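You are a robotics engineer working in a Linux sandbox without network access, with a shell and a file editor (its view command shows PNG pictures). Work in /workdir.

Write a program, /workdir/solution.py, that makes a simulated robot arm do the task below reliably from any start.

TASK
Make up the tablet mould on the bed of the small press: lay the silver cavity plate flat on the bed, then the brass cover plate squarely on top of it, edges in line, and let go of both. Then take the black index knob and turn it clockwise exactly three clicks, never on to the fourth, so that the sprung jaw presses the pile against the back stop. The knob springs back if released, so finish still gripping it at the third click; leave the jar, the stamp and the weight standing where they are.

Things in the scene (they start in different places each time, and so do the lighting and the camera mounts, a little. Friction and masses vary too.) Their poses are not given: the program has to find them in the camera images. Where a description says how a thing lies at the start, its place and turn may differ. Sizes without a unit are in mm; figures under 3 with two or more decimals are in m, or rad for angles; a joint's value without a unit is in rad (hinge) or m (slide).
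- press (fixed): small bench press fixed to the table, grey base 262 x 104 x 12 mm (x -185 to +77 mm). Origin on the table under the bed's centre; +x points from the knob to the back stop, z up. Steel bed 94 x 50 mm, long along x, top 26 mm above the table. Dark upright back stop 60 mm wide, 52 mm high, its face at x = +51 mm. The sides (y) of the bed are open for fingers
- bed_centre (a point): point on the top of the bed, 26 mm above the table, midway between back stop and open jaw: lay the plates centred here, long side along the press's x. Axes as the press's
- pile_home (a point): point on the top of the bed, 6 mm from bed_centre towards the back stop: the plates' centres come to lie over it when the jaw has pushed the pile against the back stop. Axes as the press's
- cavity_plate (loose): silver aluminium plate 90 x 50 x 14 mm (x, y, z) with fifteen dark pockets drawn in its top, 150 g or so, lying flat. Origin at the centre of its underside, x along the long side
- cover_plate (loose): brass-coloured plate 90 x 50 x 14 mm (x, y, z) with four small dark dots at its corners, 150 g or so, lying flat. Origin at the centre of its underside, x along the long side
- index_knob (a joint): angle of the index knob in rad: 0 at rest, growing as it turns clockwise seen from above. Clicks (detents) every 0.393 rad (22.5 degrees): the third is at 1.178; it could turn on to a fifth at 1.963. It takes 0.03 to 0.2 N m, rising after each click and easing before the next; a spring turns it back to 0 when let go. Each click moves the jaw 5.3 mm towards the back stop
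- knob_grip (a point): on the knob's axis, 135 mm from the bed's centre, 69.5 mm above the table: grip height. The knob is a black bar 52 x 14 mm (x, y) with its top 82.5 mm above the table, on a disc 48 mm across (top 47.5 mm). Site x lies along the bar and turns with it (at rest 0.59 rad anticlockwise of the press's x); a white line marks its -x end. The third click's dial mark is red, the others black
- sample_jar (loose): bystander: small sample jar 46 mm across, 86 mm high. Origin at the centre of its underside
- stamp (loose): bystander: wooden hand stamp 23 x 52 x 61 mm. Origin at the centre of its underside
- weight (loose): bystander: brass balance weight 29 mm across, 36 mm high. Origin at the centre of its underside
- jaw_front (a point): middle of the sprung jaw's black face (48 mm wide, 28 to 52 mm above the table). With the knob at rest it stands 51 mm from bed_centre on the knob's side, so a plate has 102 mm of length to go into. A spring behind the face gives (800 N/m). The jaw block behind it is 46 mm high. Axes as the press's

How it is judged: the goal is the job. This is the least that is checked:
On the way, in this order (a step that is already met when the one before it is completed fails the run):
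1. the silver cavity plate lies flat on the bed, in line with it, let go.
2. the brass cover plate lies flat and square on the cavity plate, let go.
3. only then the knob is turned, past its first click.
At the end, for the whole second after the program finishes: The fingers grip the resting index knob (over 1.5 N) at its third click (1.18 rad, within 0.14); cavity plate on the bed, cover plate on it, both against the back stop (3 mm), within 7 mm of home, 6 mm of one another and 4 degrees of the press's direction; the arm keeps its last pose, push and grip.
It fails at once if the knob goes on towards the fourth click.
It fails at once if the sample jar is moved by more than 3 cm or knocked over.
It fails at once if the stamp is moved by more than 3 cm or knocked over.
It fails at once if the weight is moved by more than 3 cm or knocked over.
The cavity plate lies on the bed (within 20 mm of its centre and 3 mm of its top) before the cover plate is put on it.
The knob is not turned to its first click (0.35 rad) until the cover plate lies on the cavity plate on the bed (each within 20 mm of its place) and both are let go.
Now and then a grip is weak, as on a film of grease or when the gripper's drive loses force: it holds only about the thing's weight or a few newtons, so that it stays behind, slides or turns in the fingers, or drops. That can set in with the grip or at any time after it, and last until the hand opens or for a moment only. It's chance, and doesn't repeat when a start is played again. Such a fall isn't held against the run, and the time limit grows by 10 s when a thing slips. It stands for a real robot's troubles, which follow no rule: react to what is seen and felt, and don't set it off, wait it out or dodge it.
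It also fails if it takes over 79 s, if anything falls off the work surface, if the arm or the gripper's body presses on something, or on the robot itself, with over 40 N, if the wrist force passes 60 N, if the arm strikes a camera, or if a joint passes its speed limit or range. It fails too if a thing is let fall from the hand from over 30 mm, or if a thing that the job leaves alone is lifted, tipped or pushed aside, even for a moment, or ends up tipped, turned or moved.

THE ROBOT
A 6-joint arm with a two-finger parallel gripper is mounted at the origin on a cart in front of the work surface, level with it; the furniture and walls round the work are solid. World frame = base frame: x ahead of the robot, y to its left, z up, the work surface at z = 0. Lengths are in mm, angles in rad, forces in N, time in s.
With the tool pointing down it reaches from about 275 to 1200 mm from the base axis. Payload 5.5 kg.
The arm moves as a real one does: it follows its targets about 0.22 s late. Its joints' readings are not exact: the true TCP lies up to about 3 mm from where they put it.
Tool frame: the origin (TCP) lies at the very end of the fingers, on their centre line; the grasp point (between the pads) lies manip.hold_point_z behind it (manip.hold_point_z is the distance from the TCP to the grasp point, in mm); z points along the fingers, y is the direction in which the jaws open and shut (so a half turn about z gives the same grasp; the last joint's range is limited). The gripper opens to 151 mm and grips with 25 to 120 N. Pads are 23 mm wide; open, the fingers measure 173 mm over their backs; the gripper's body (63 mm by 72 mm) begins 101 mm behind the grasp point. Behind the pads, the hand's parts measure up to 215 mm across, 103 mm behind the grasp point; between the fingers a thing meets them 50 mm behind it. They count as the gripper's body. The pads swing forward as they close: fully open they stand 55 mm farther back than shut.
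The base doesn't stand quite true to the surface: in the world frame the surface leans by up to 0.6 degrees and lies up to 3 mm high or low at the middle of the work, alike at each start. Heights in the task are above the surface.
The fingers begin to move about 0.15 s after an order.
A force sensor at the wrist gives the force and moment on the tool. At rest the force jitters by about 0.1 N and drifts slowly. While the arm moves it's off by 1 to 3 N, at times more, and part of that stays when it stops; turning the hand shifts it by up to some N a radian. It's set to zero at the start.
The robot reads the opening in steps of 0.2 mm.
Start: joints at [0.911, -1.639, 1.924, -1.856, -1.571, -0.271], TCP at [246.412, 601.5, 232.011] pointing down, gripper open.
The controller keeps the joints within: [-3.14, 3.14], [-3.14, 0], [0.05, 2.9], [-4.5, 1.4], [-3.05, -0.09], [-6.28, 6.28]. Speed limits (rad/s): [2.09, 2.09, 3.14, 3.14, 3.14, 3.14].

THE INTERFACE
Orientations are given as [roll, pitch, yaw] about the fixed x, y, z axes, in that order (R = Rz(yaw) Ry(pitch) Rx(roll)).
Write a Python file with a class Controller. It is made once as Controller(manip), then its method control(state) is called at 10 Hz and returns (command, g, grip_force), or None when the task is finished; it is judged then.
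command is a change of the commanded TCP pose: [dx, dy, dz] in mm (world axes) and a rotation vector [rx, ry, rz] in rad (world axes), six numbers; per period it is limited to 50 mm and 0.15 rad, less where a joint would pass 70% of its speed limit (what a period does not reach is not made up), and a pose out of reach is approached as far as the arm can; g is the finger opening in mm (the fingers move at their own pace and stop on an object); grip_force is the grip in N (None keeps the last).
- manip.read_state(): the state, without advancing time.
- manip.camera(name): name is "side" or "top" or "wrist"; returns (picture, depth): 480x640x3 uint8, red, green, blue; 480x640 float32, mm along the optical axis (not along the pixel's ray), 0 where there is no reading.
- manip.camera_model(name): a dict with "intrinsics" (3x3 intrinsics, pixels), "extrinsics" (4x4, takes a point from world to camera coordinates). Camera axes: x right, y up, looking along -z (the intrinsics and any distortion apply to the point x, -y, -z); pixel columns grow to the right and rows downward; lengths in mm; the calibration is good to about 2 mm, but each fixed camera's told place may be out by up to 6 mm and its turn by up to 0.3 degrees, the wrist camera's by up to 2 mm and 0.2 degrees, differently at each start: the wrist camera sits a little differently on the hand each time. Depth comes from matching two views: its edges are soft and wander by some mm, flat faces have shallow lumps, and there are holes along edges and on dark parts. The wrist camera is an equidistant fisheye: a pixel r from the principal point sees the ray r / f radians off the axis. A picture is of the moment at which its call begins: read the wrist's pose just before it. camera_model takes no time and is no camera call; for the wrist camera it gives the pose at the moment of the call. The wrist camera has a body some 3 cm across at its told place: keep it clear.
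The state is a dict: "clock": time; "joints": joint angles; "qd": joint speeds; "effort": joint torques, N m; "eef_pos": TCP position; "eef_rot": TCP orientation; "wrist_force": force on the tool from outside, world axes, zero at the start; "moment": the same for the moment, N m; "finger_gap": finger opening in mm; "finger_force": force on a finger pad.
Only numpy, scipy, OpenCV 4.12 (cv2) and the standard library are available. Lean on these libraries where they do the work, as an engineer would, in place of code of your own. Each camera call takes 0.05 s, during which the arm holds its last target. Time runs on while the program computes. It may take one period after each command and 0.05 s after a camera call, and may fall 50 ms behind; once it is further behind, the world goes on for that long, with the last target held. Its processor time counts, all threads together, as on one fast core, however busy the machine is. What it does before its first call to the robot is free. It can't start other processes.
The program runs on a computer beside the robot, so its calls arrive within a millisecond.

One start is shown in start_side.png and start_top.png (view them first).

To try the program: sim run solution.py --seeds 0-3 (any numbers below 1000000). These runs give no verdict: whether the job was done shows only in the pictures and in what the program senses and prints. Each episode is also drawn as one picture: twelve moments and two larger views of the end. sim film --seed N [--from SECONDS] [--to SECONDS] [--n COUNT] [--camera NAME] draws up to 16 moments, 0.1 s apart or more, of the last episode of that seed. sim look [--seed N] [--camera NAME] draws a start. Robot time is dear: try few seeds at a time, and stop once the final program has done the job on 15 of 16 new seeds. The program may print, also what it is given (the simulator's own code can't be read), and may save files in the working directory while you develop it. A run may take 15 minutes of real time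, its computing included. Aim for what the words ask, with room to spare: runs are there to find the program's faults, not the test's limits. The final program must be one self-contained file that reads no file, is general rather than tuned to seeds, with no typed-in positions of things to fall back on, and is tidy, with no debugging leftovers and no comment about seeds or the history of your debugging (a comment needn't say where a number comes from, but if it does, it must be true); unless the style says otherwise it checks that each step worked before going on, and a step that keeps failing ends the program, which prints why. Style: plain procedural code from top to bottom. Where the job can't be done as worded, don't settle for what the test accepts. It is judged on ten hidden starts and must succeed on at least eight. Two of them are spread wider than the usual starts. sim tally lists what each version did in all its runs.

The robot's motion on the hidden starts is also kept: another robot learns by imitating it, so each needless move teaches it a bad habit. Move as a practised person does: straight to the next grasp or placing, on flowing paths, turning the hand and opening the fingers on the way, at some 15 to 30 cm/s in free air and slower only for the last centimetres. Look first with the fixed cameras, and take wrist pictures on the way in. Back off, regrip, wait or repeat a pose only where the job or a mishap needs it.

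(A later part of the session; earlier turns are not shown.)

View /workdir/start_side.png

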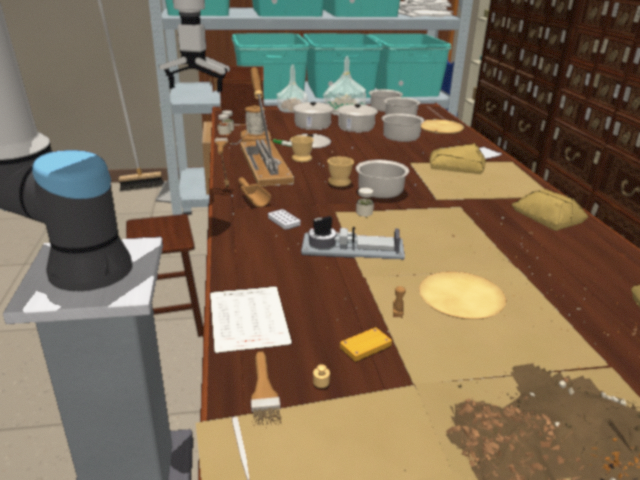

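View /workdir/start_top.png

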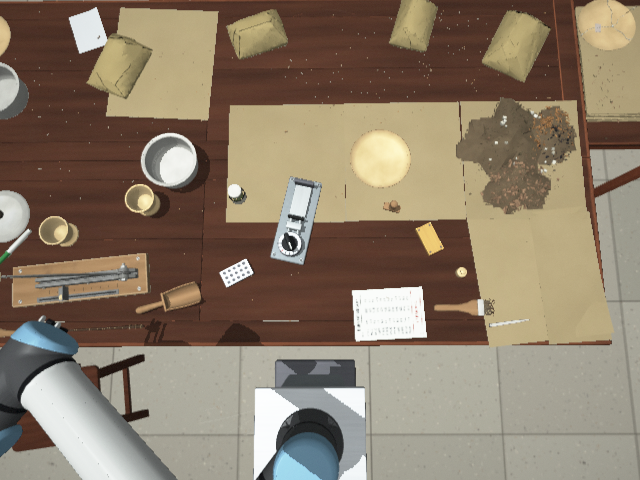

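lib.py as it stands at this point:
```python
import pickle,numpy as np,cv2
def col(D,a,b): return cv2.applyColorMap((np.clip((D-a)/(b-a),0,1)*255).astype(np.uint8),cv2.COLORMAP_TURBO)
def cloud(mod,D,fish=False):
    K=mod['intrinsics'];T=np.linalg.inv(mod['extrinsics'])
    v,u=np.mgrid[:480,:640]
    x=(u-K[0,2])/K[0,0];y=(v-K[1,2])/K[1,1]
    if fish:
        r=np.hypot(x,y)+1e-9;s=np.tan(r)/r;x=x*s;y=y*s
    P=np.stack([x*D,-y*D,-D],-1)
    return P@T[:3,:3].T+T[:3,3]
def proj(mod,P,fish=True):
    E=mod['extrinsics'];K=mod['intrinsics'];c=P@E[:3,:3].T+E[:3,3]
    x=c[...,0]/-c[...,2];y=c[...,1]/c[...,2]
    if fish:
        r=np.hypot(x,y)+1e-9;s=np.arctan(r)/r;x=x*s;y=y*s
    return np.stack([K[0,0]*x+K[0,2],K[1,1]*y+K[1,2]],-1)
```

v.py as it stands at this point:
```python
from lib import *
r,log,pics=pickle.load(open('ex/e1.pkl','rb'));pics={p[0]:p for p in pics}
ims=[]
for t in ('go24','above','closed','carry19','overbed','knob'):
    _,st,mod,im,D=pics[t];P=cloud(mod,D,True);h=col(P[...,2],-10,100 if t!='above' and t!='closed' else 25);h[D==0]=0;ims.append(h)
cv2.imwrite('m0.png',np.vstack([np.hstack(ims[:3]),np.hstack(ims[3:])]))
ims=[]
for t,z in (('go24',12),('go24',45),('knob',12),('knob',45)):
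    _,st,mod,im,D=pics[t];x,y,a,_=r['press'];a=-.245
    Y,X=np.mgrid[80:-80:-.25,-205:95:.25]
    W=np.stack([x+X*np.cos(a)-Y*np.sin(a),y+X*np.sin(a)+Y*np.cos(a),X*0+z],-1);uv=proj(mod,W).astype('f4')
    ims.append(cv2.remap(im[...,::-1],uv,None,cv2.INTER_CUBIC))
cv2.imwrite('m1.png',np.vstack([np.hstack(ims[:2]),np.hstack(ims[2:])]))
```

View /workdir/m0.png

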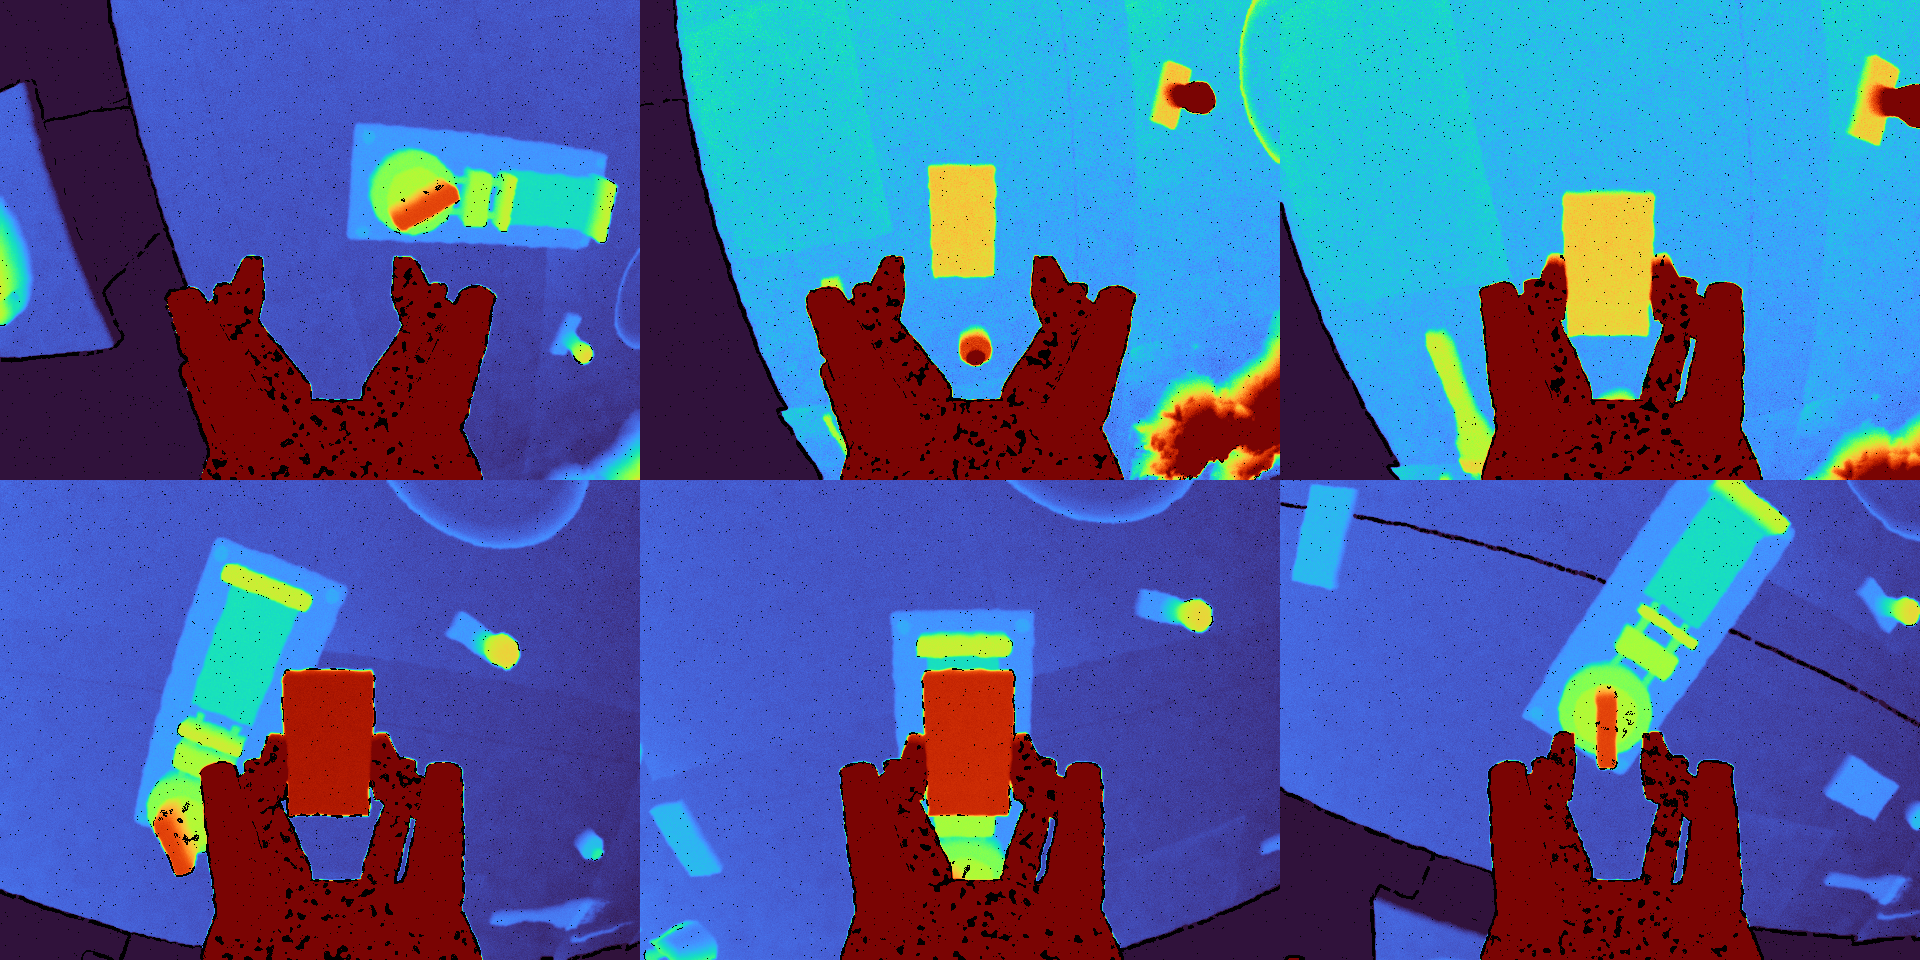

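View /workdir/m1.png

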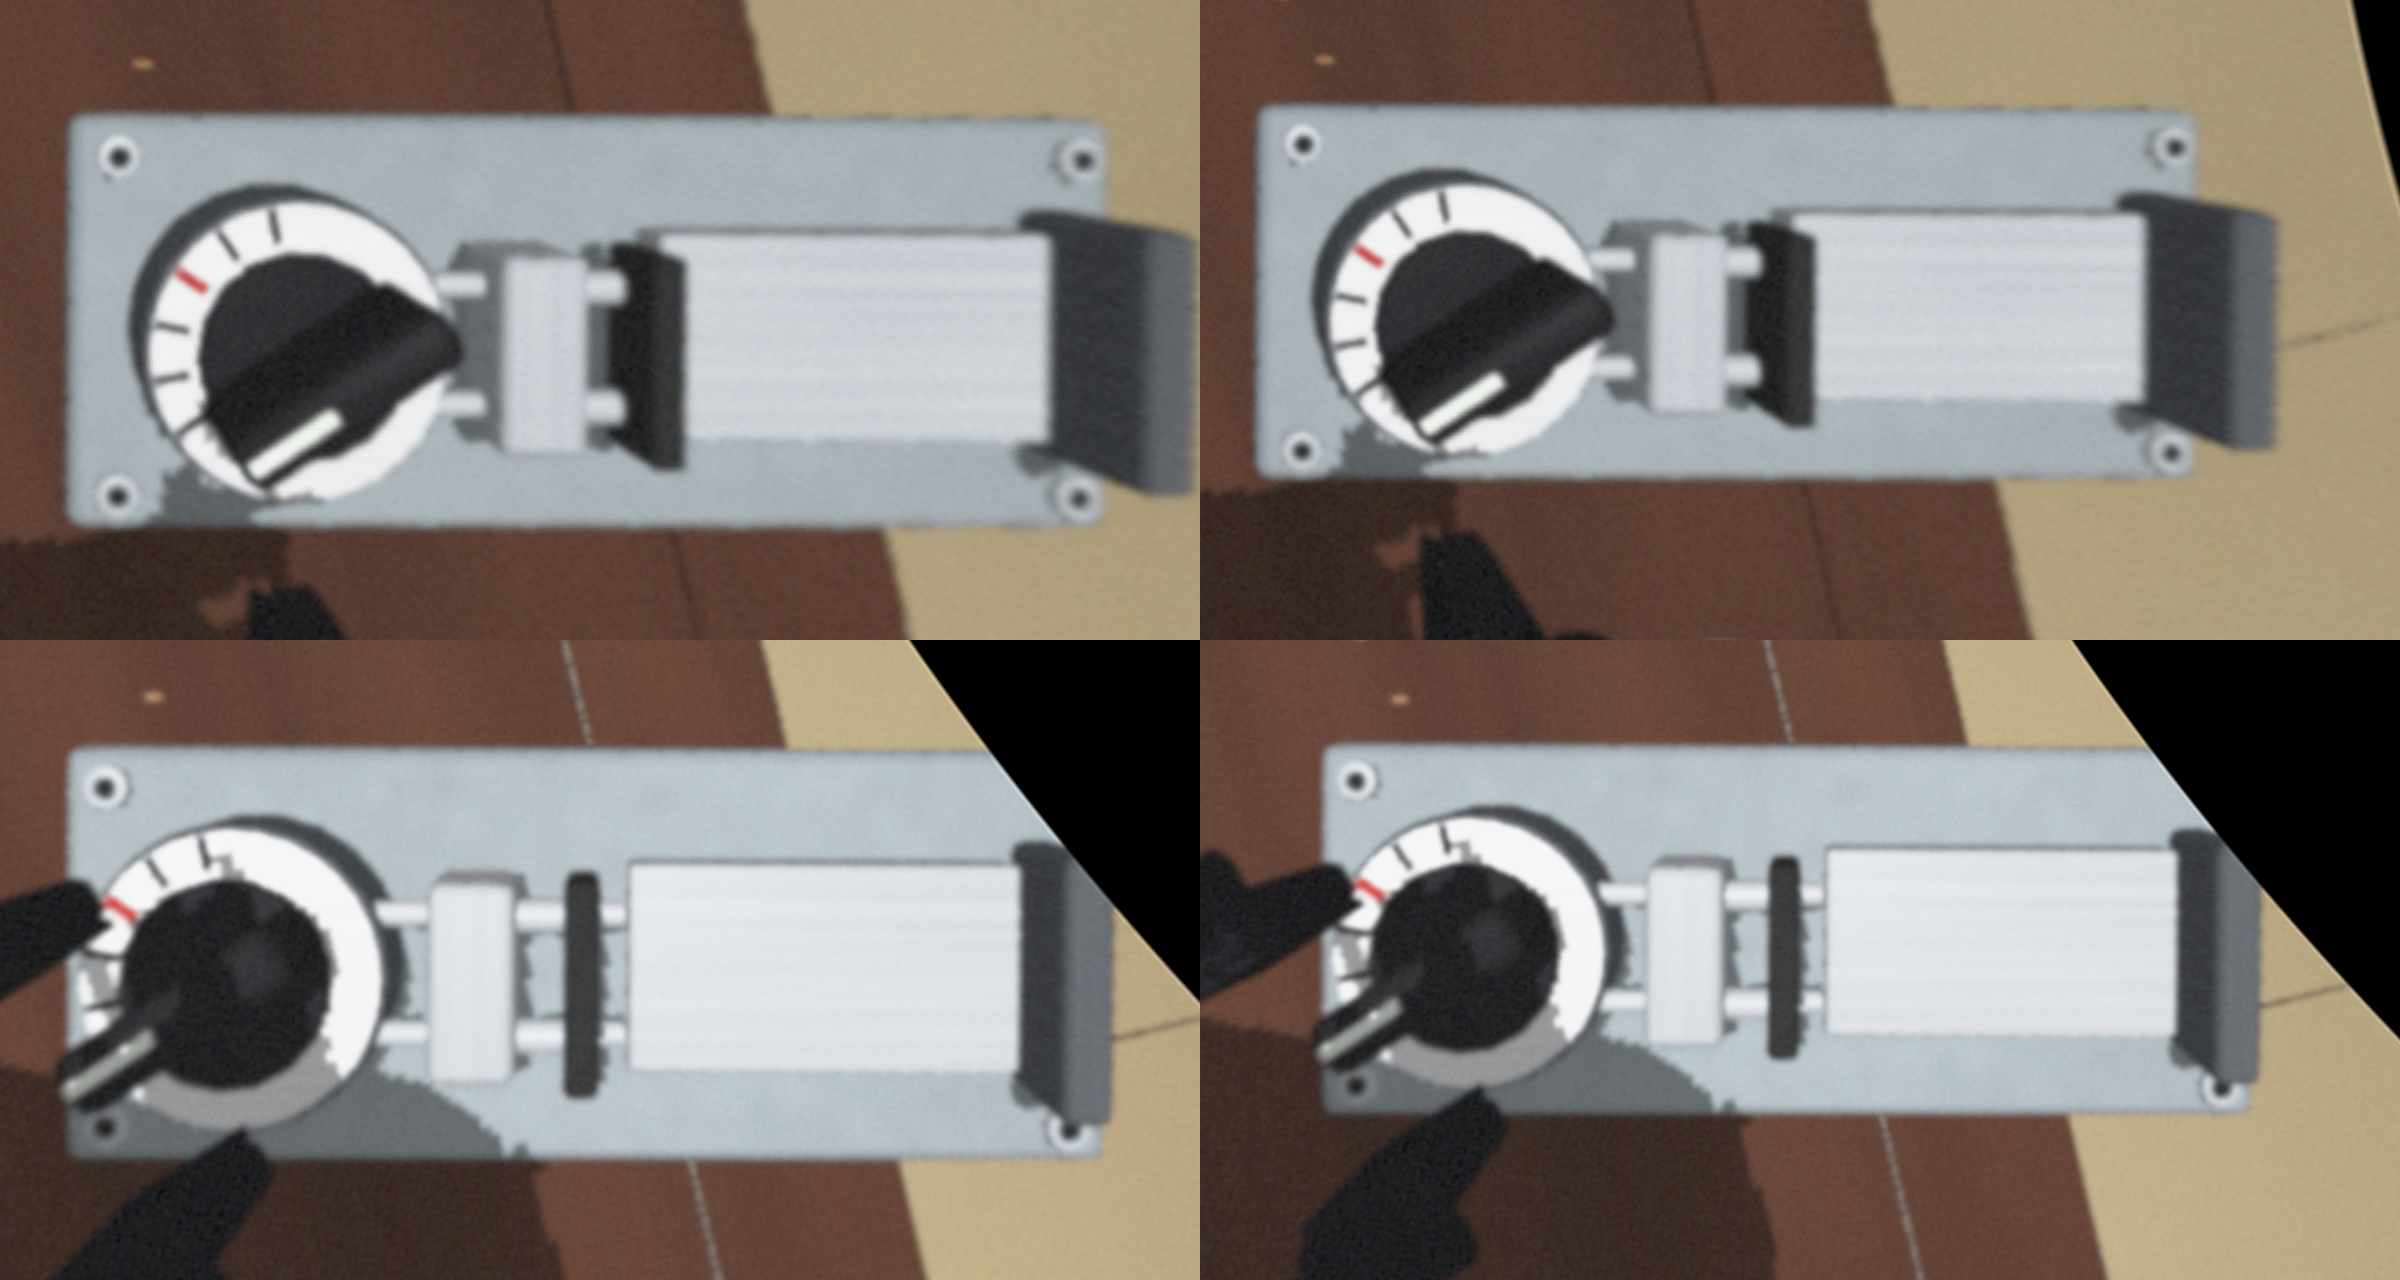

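```bash
cd /workdir; cat > v.py <<'E'
from lib import *
from scipy.spatial.transform import Rotation as R
np.set_printoptions(precision=1,suppress=True,linewidth=200)
r,log,pics=pickle.load(open('ex/e1.pkl','rb'));pics={p[0]:p for p in pics}
for t in ('go4','go19','gap50','gap14'):
    _,st,mod,im,D=pics[t];P=cloud(mod,D,True)[D>0];Q=(P-st['eef_pos'])@R.from_euler('xyz',st['eef_rot']).as_matrix();Q=Q[(Q[:,2]<1)&(Q[:,2]>-140)&(abs(Q[:,0])<45)&(abs(Q[:,1])<120)]
    print(t,st['finger_gap'])
    for z in range(0,130,10):
        q=Q[(-Q[:,2]>z)&(-Q[:,2]<z+10)]
        if len(q)>30: print('  ',z,len(q),np.percentile(q[:,1],[1,99]),np.percentile(q[:,0],[50,98]))
_,st,mod,im,D=pics['gap50'];P=cloud(mod,D,True)[D>0];print('table',np.median(P[np.hypot(P[:,0]-592,P[:,1]+314)<20][:,2]))
for t in ('knob','empty','go24'):
    _,st,mod,im,D=pics[t];P=cloud(mod,D,True)[D>0];x,y,a,_=r['press'];a=-.25
    Q=(P-[x,y,0])@R.from_euler('z',a).as_matrix()
    q=Q[abs(Q[:,1])<8];print(t,[(i,round(float(np.median(q[abs(q[:,0]-i)<1,2])))) for i in range(-196,86,2) if (abs(q[:,0]-i)<1).sum()>3])
    for xx in (-135,-88,-60,0,50):
        q=Q[abs(Q[:,0]-xx)<2];print('  ',xx,[(i,round(float(np.median(q[abs(q[:,1]-i)<1,2])))) for i in range(-56,58,2) if (abs(q[:,1]-i)<1).sum()>1]) if t=='knob' else 0
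E
python3 v.py
```

```text
go4 118.65599999999999
   10 38 [-74.7  77.6] [-5.9  5.3]
   20 132 [-85.1  95.3] [1.3 9.9]
   30 531 [-82.6  79.5] [ 6.4 11.1]
   40 742 [-83.5  82.4] [ 5.5 11.1]
   50 814 [-77.2 102.3] [ 7.5 10.9]
   60 947 [-103.7  108.7] [ 8.1 11.4]
   70 1637 [-97.  102.8] [ 5.1 12.1]
   80 1597 [-94.7  96.8] [10.9 18.9]
   90 4016 [-90.3  90.1] [10.4 19.6]
   100 4665 [-84.3  83.6] [11.5 19.7]
   110 5718 [-73.9  72.6] [11.6 19.8]
   120 5883 [-62.6  62.6] [12.8 19.9]
go19 75.072
   0 85 [-79.2  64. ] [-4.6  7.5]
   10 262 [-84.5  49.8] [ 7.9 10.6]
   20 480 [-62.9  66.8] [ 9.  11.1]
   30 544 [-62.9  65.5] [ 9.2 11.2]
   40 1003 [-70.7  65.7] [ 6.9 11.2]
   50 803 [-77.5  66.3] [ 9.1 12.2]
   60 1447 [-72.9  70.6] [ 4.3 17.4]
   70 1685 [-69.7  69.1] [11.7 19.7]
   80 2220 [-66.3  65.2] [11.9 19.6]
   90 2535 [-60.8  60.1] [12.  19.6]
   100 2988 [-56.   54.7] [12.3 19.7]
   110 3223 [-50.7  50. ] [18.5 19.9]
   120 3678 [-45.7  44.4] [18.7 20. ]
gap50 49.92
   0 119 [-45.4  50.8] [ 6. 10.]
   10 301 [-62.6  52.5] [ 8.5 10.4]
   20 414 [-46.9  48.1] [ 8.6 10.6]
   30 731 [-46.   45.4] [ 6.6 11.3]
   40 1033 [-45.7  49.7] [ 6.6 11.8]
   50 660 [-63.7  53. ] [10.9 14.8]
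   60 1362 [-58.3  55.7] [10.9 19.5]
   70 1516 [-55.4  54.9] [13.9 19.6]
   80 1763 [-52.3  52.8] [18.4 19.6]
   90 2099 [-48.9  49. ] [18.3 19.7]
   100 2379 [-46.1  47.5] [18.5 19.8]
   110 2768 [-42.8  43.2] [18.6 19.9]
   120 3278 [-39.3  40.1] [18.7 20. ]
gap14 14.016
   0 201 [-22.2  27.1] [ 8.8 10.7]
   10 300 [-37.3  19. ] [ 9.5 10.7]
   20 366 [-39.8  33.1] [ 9.  10.9]
   30 778 [-37.9  29.8] [ 6.2 11. ]
   40 1024 [-31.   36.5] [ 4.8 11.8]
   50 537 [-42.9  45.6] [11.4 18. ]
   60 1182 [-39.6  40.1] [12.2 19.4]
   70 1505 [-38.8  38.6] [17.9 19.7]
   80 1626 [-37.1  37.9] [18.7 19.9]
   90 2037 [-36.3  37.1] [18.6 19.8]
   100 2281 [-35.4  35.6] [18.7 19.8]
   110 2709 [-34.5  35.4] [18.7 19.9]
   120 3246 [-33.8  34.4] [18.8 20. ]
table 200.388048622618
knob [(-194, 1), (-192, 4), (-190, 8), (-188, 11), (-186, 13), (-184, 24), (-180, 25), (-178, 30), (-176, 33), (-174, 37), (-172, 40), (-170, 41), (-168, 41), (-166, 41), (-164, 44), (-162, 47), (-160, 48), (-158, 48), (-156, 48), (-154, 54), (-152, 74), (-150, 81), (-148, 82), (-146, 82), (-144, 82), (-142, 82), (-140, 82), (-138, 82), (-136, 83), (-134, 83), (-132, 82), (-130, 82), (-128, 82), (-126, 82), (-124, 82), (-122, 233), (-120, 256), (-118, 251), (-116, 251), (-114, 259), (-112, 264), (-110, 260), (-108, 254), (-106, 249), (-104, 34), (-102, 12), (-100, 12), (-98, 19), (-96, 28), (-94, 39), (-92, 44), (-90, 45), (-88, 45), (-86, 45), (-84, 45), (-82, 45), (-80, 46), (-78, 45), (-76, 45), (-74, 31), (-72, 11), (-70, 11), (-68, 11), (-66, 12), (-64, 21), (-62, 49), (-60, 51), (-58, 52), (-56, 48), (-54, 18), (-52, 11), (-50, 11), (-48, 15), (-46, 24), (-44, 25), (-42, 25), (-40, 25), (-38, 25), (-36, 25), (-34, 25), (-32, 25), (-30, 25), (-28, 25), (-26, 25), (-24, 25), (-22, 25), (-20, 25), (-18, 25), (-16, 25), (-14, 25), (-12, 25), (-10, 25), (-8, 25), (-6, 25), (-4, 25), (-2, 25), (0, 25), (2, 25), (4, 25), (6, 25), (8, 25), (10, 25), (12, 25), (14, 25), (16, 25), (18, 25), (20, 24), (22, 25),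 (24, 25), (26, 25), (28, 25), (30, 25), (32, 25), (34, 24), (36, 25), (38, 25), (40, 25), (42, 25), (44, 24), (46, 26), (48, 42), (50, 50), (52, 51), (54, 51), (56, 50), (58, 47), (60, 42), (62, 39), (64, 33), (68, 24), (74, 10), (76, 6), (78, 4), (80, 0), (82, 0), (84, -1)]
   -135 [(-56, 1), (-54, 6), (-52, 7), (-50, 11), (-48, 12), (-46, 11), (-44, 18), (-42, 18), (-40, 28), (-38, 31), (-36, 41), (-34, 113), (-32, 42), (-30, 41), (-28, 41), (-26, 41), (-24, 111), (-22, 131), (-20, 47), (-18, 47), (-16, 47), (-14, 47), (-12, 47), (-10, 48), (-8, 54), (-6, 67), (-4, 81), (-2, 83), (0, 83), (2, 83), (4, 83), (6, 83), (8, 82), (10, 80), (12, 58), (14, 49), (16, 48), (18, 217), (20, 230), (22, 221), (24, 212), (26, 210), (28, 266), (30, 267), (32, 265), (34, 249), (36, 243), (38, 239), (40, 232), (42, 210), (44, 12), (46, 12), (48, 12), (50, 12), (52, 10), (54, 2), (56, 0)]
   -88 [(-56, -1), (-54, 1), (-52, 6), (-50, 9), (-48, 10), (-46, 11), (-44, 11), (-42, 11), (-40, 11), (-38, 11), (-36, 11), (-34, 11), (-32, 15), (-30, 21), (-28, 27), (-26, 32), (-24, 40), (-22, 43), (-20, 45), (-18, 45), (-16, 45), (-14, 45), (-12, 45), (-10, 45), (-8, 45), (-6, 45), (-4, 45), (-2, 45), (0, 45), (2, 45), (4, 45), (6, 46), (8, 46), (10, 45), (12, 46), (14, 46), (16, 46), (18, 46), (20, 45), (22, 32), (24, 12), (26, 12), (28, 12), (30, 12), (32, 12), (34, 12), (36, 12), (38, 11), (40, 11), (42, 12), (44, 12), (46, 12), (48, 12), (50, 11), (52, 5), (54, 0), (56, -1)]
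   -60 [(-56, -1), (-54, 1), (-52, 5), (-50, 8), (-48, 10), (-46, 10), (-44, 11), (-42, 11), (-40, 11), (-38, 11), (-36, 13), (-34, 18), (-26, 41), (-24, 47), (-22, 50), (-20, 51), (-18, 51), (-16, 51), (-14, 51), (-12, 51), (-10, 51), (-8, 51), (-6, 51), (-4, 51), (-2, 51), (0, 51), (2, 51), (4, 51), (6, 52), (8, 51), (10, 52), (12, 51), (14, 51), (16, 51), (18, 52), (20, 51), (22, 50), (24, 33), (26, 12), (28, 12), (30, 12), (32, 11), (34, 12), (36, 12), (38, 11), (40, 12), (42, 11), (44, 12), (46, 11), (48, 11), (50, 11), (52, 5), (54, -1), (56, -4)]
   0 [(-56, -1), (-54, 2), (-52, 6), (-50, 10), (-48, 10), (-46, 11), (-44, 11), (-42, 11), (-40, 10), (-38, 10), (-36, 11), (-34, 11), (-32, 11), (-30, 11), (-28, 15), (-26, 19), (-24, 24), (-22, 24), (-20, 25), (-18, 25), (-16, 25), (-14, 25), (-12, 25), (-10, 25), (-8, 25), (-6, 25), (-4, 25), (-2, 25), (0, 25), (2, 25), (4, 25), (6, 25), (8, 25), (10, 25), (12, 25), (14, 25), (16, 25), (18, 25), (20, 25), (22, 25), (24, 25), (26, 13), (28, 11), (30, 11), (32, 12), (34, 11), (36, 11), (38, 12), (40, 11), (42, 11), (44, 11), (46, 11), (48, 11), (50, 11), (52, 8), (54, 0), (56, 0)]
   50 [(-56, 1), (-54, 2), (-52, 4), (-50, 7), (-48, 9), (-46, 10), (-44, 10), (-42, 10), (-40, 10), (-38, 10), (-36, 11), (-34, 11), (-32, 13), (-30, 30), (-28, 37), (-26, 50), (-24, 50), (-22, 50), (-20, 50), (-18, 49), (-16, 50), (-14, 50), (-12, 50), (-10, 50), (-8, 49), (-6, 49), (-4, 50), (-2, 48), (0, 49), (2, 50), (4, 50), (6, 51), (8, 50), (10, 51), (12, 50), (14, 50), (16, 50), (18, 50), (20, 50), (22, 50), (24, 50), (26, 51), (28, 50), (30, 30), (32, 11), (34, 11), (36, 11), (38, 11), (40, 12), (42, 11), (44, 12)]
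empty [(-144, 64), (-142, 65), (-140, 72), (-138, 77), (-136, 73), (-134, 75), (-132, 69), (-130, 65), (-128, 61), (-126, 59), (-124, 56), (-122, 58), (-120, 48), (-118, 46), (-116, 43), (-114, 40), (-112, 40), (-110, 40), (-108, 40), (-106, 40), (-104, 37), (-102, 34), (-100, 35), (-98, 38), (-96, 40), (-94, 42), (-92, 45), (-90, 45), (-88, 45), (-86, 45), (-84, 45), (-82, 45), (-80, 45), (-78, 45), (-76, 45), (-74, 39), (-72, 35), (-70, 37), (-68, 40), (-64, 47), (-62, 13), (-60, 20), (-58, 50), (-56, 41), (-54, 14), (-52, 17), (-50, 22), (-48, 23), (-46, 25), (-44, 25), (-42, 26), (-40, 25), (-38, 26), (-36, 26), (-34, 25), (-32, 25), (-30, 25), (-28, 26), (-26, 25), (-24, 25), (-22, 25), (-20, 25), (-18, 25), (-16, 25), (-14, 26), (-12, 25), (-10, 25), (-8, 25), (-6, 26), (-4, 25), (-2, 25), (0, 25), (2, 26), (4, 26), (6, 26), (8, 26), (10, 26), (12, 25), (14, 269), (16, 270), (18, 25), (20, 25), (22, 25), (24, 25), (26, 25), (28, 25), (30, 25), (32, 25), (34, 25), (36, 25), (38, 25), (40, 25), (42, 27), (44, 34), (46, 42), (48, 49), (50, 51), (52, 51), (54, 51), (56, 51), (58, 47), (60, 22), (62, 11), (64, 11), (66, 11), (68, 11), (70, 10), (72, 8), (74, 2), (76, 0), (78, 0), (80, 0), (82, 0), (84, 0)]
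go24 [(-196, 0), (-194, 139), (-192, 282), (-190, 282), (-188, 281), (-186, 281), (-184, 279), (-182, 277), (-180, 277), (-178, 272), (-176, 268), (-174, 261), (-172, 255), (-170, 254), (-168, 249), (-166, 245), (-164, 242), (-162, 236), (-160, 231), (-158, 227), (-156, 221), (-154, 215), (-152, 214), (-150, 211), (-148, 206), (-146, 83), (-144, 82), (-142, 81), (-140, 79), (-138, 81), (-136, 81), (-134, 82), (-132, 82), (-130, 82), (-128, 82), (-126, 82), (-124, 82), (-122, 82), (-120, 81), (-118, 80), (-116, 78), (-114, 65), (-112, 71), (-106, 49), (-104, 51), (-100, 35), (-98, 32), (-96, 26), (-94, 34), (-92, 37), (-90, 45), (-88, 45), (-86, 46), (-84, 45), (-82, 45), (-80, 45), (-78, 46), (-76, 45), (-74, 43), (-70, 36), (-68, 32), (-64, 27), (-62, 40), (-60, 47), (-58, 50), (-56, 50), (-54, 48), (-52, 45), (-50, 42), (-48, 40), (-44, 31), (-42, 30), (-40, 27), (-38, 25), (-36, 25), (-34, 25), (-32, 25), (-30, 25), (-28, 25), (-26, 25), (-24, 25), (-22, 25), (-20, 25), (-18, 25), (-16, 25), (-14, 25), (-12, 25), (-10, 25), (-8, 25), (-6, 25), (-4, 25), (-2, 25), (0, 25), (2, 24), (4, 25), (6, 25), (8, 25), (10, 25), (12, 25), (14, 25), (16, 25), (18, 25), (20, 25), (22, 24), (24, 25), (26, 24), (28, 25), (30, 24), (32, 25), (34, 25), (36, 25), (38, 25), (40, 25), (42, 25), (44, 25), (46, 24), (48, 30), (50, 40), (52, 50), (54, 50), (56, 50), (60, 47), (66, 41)]
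```

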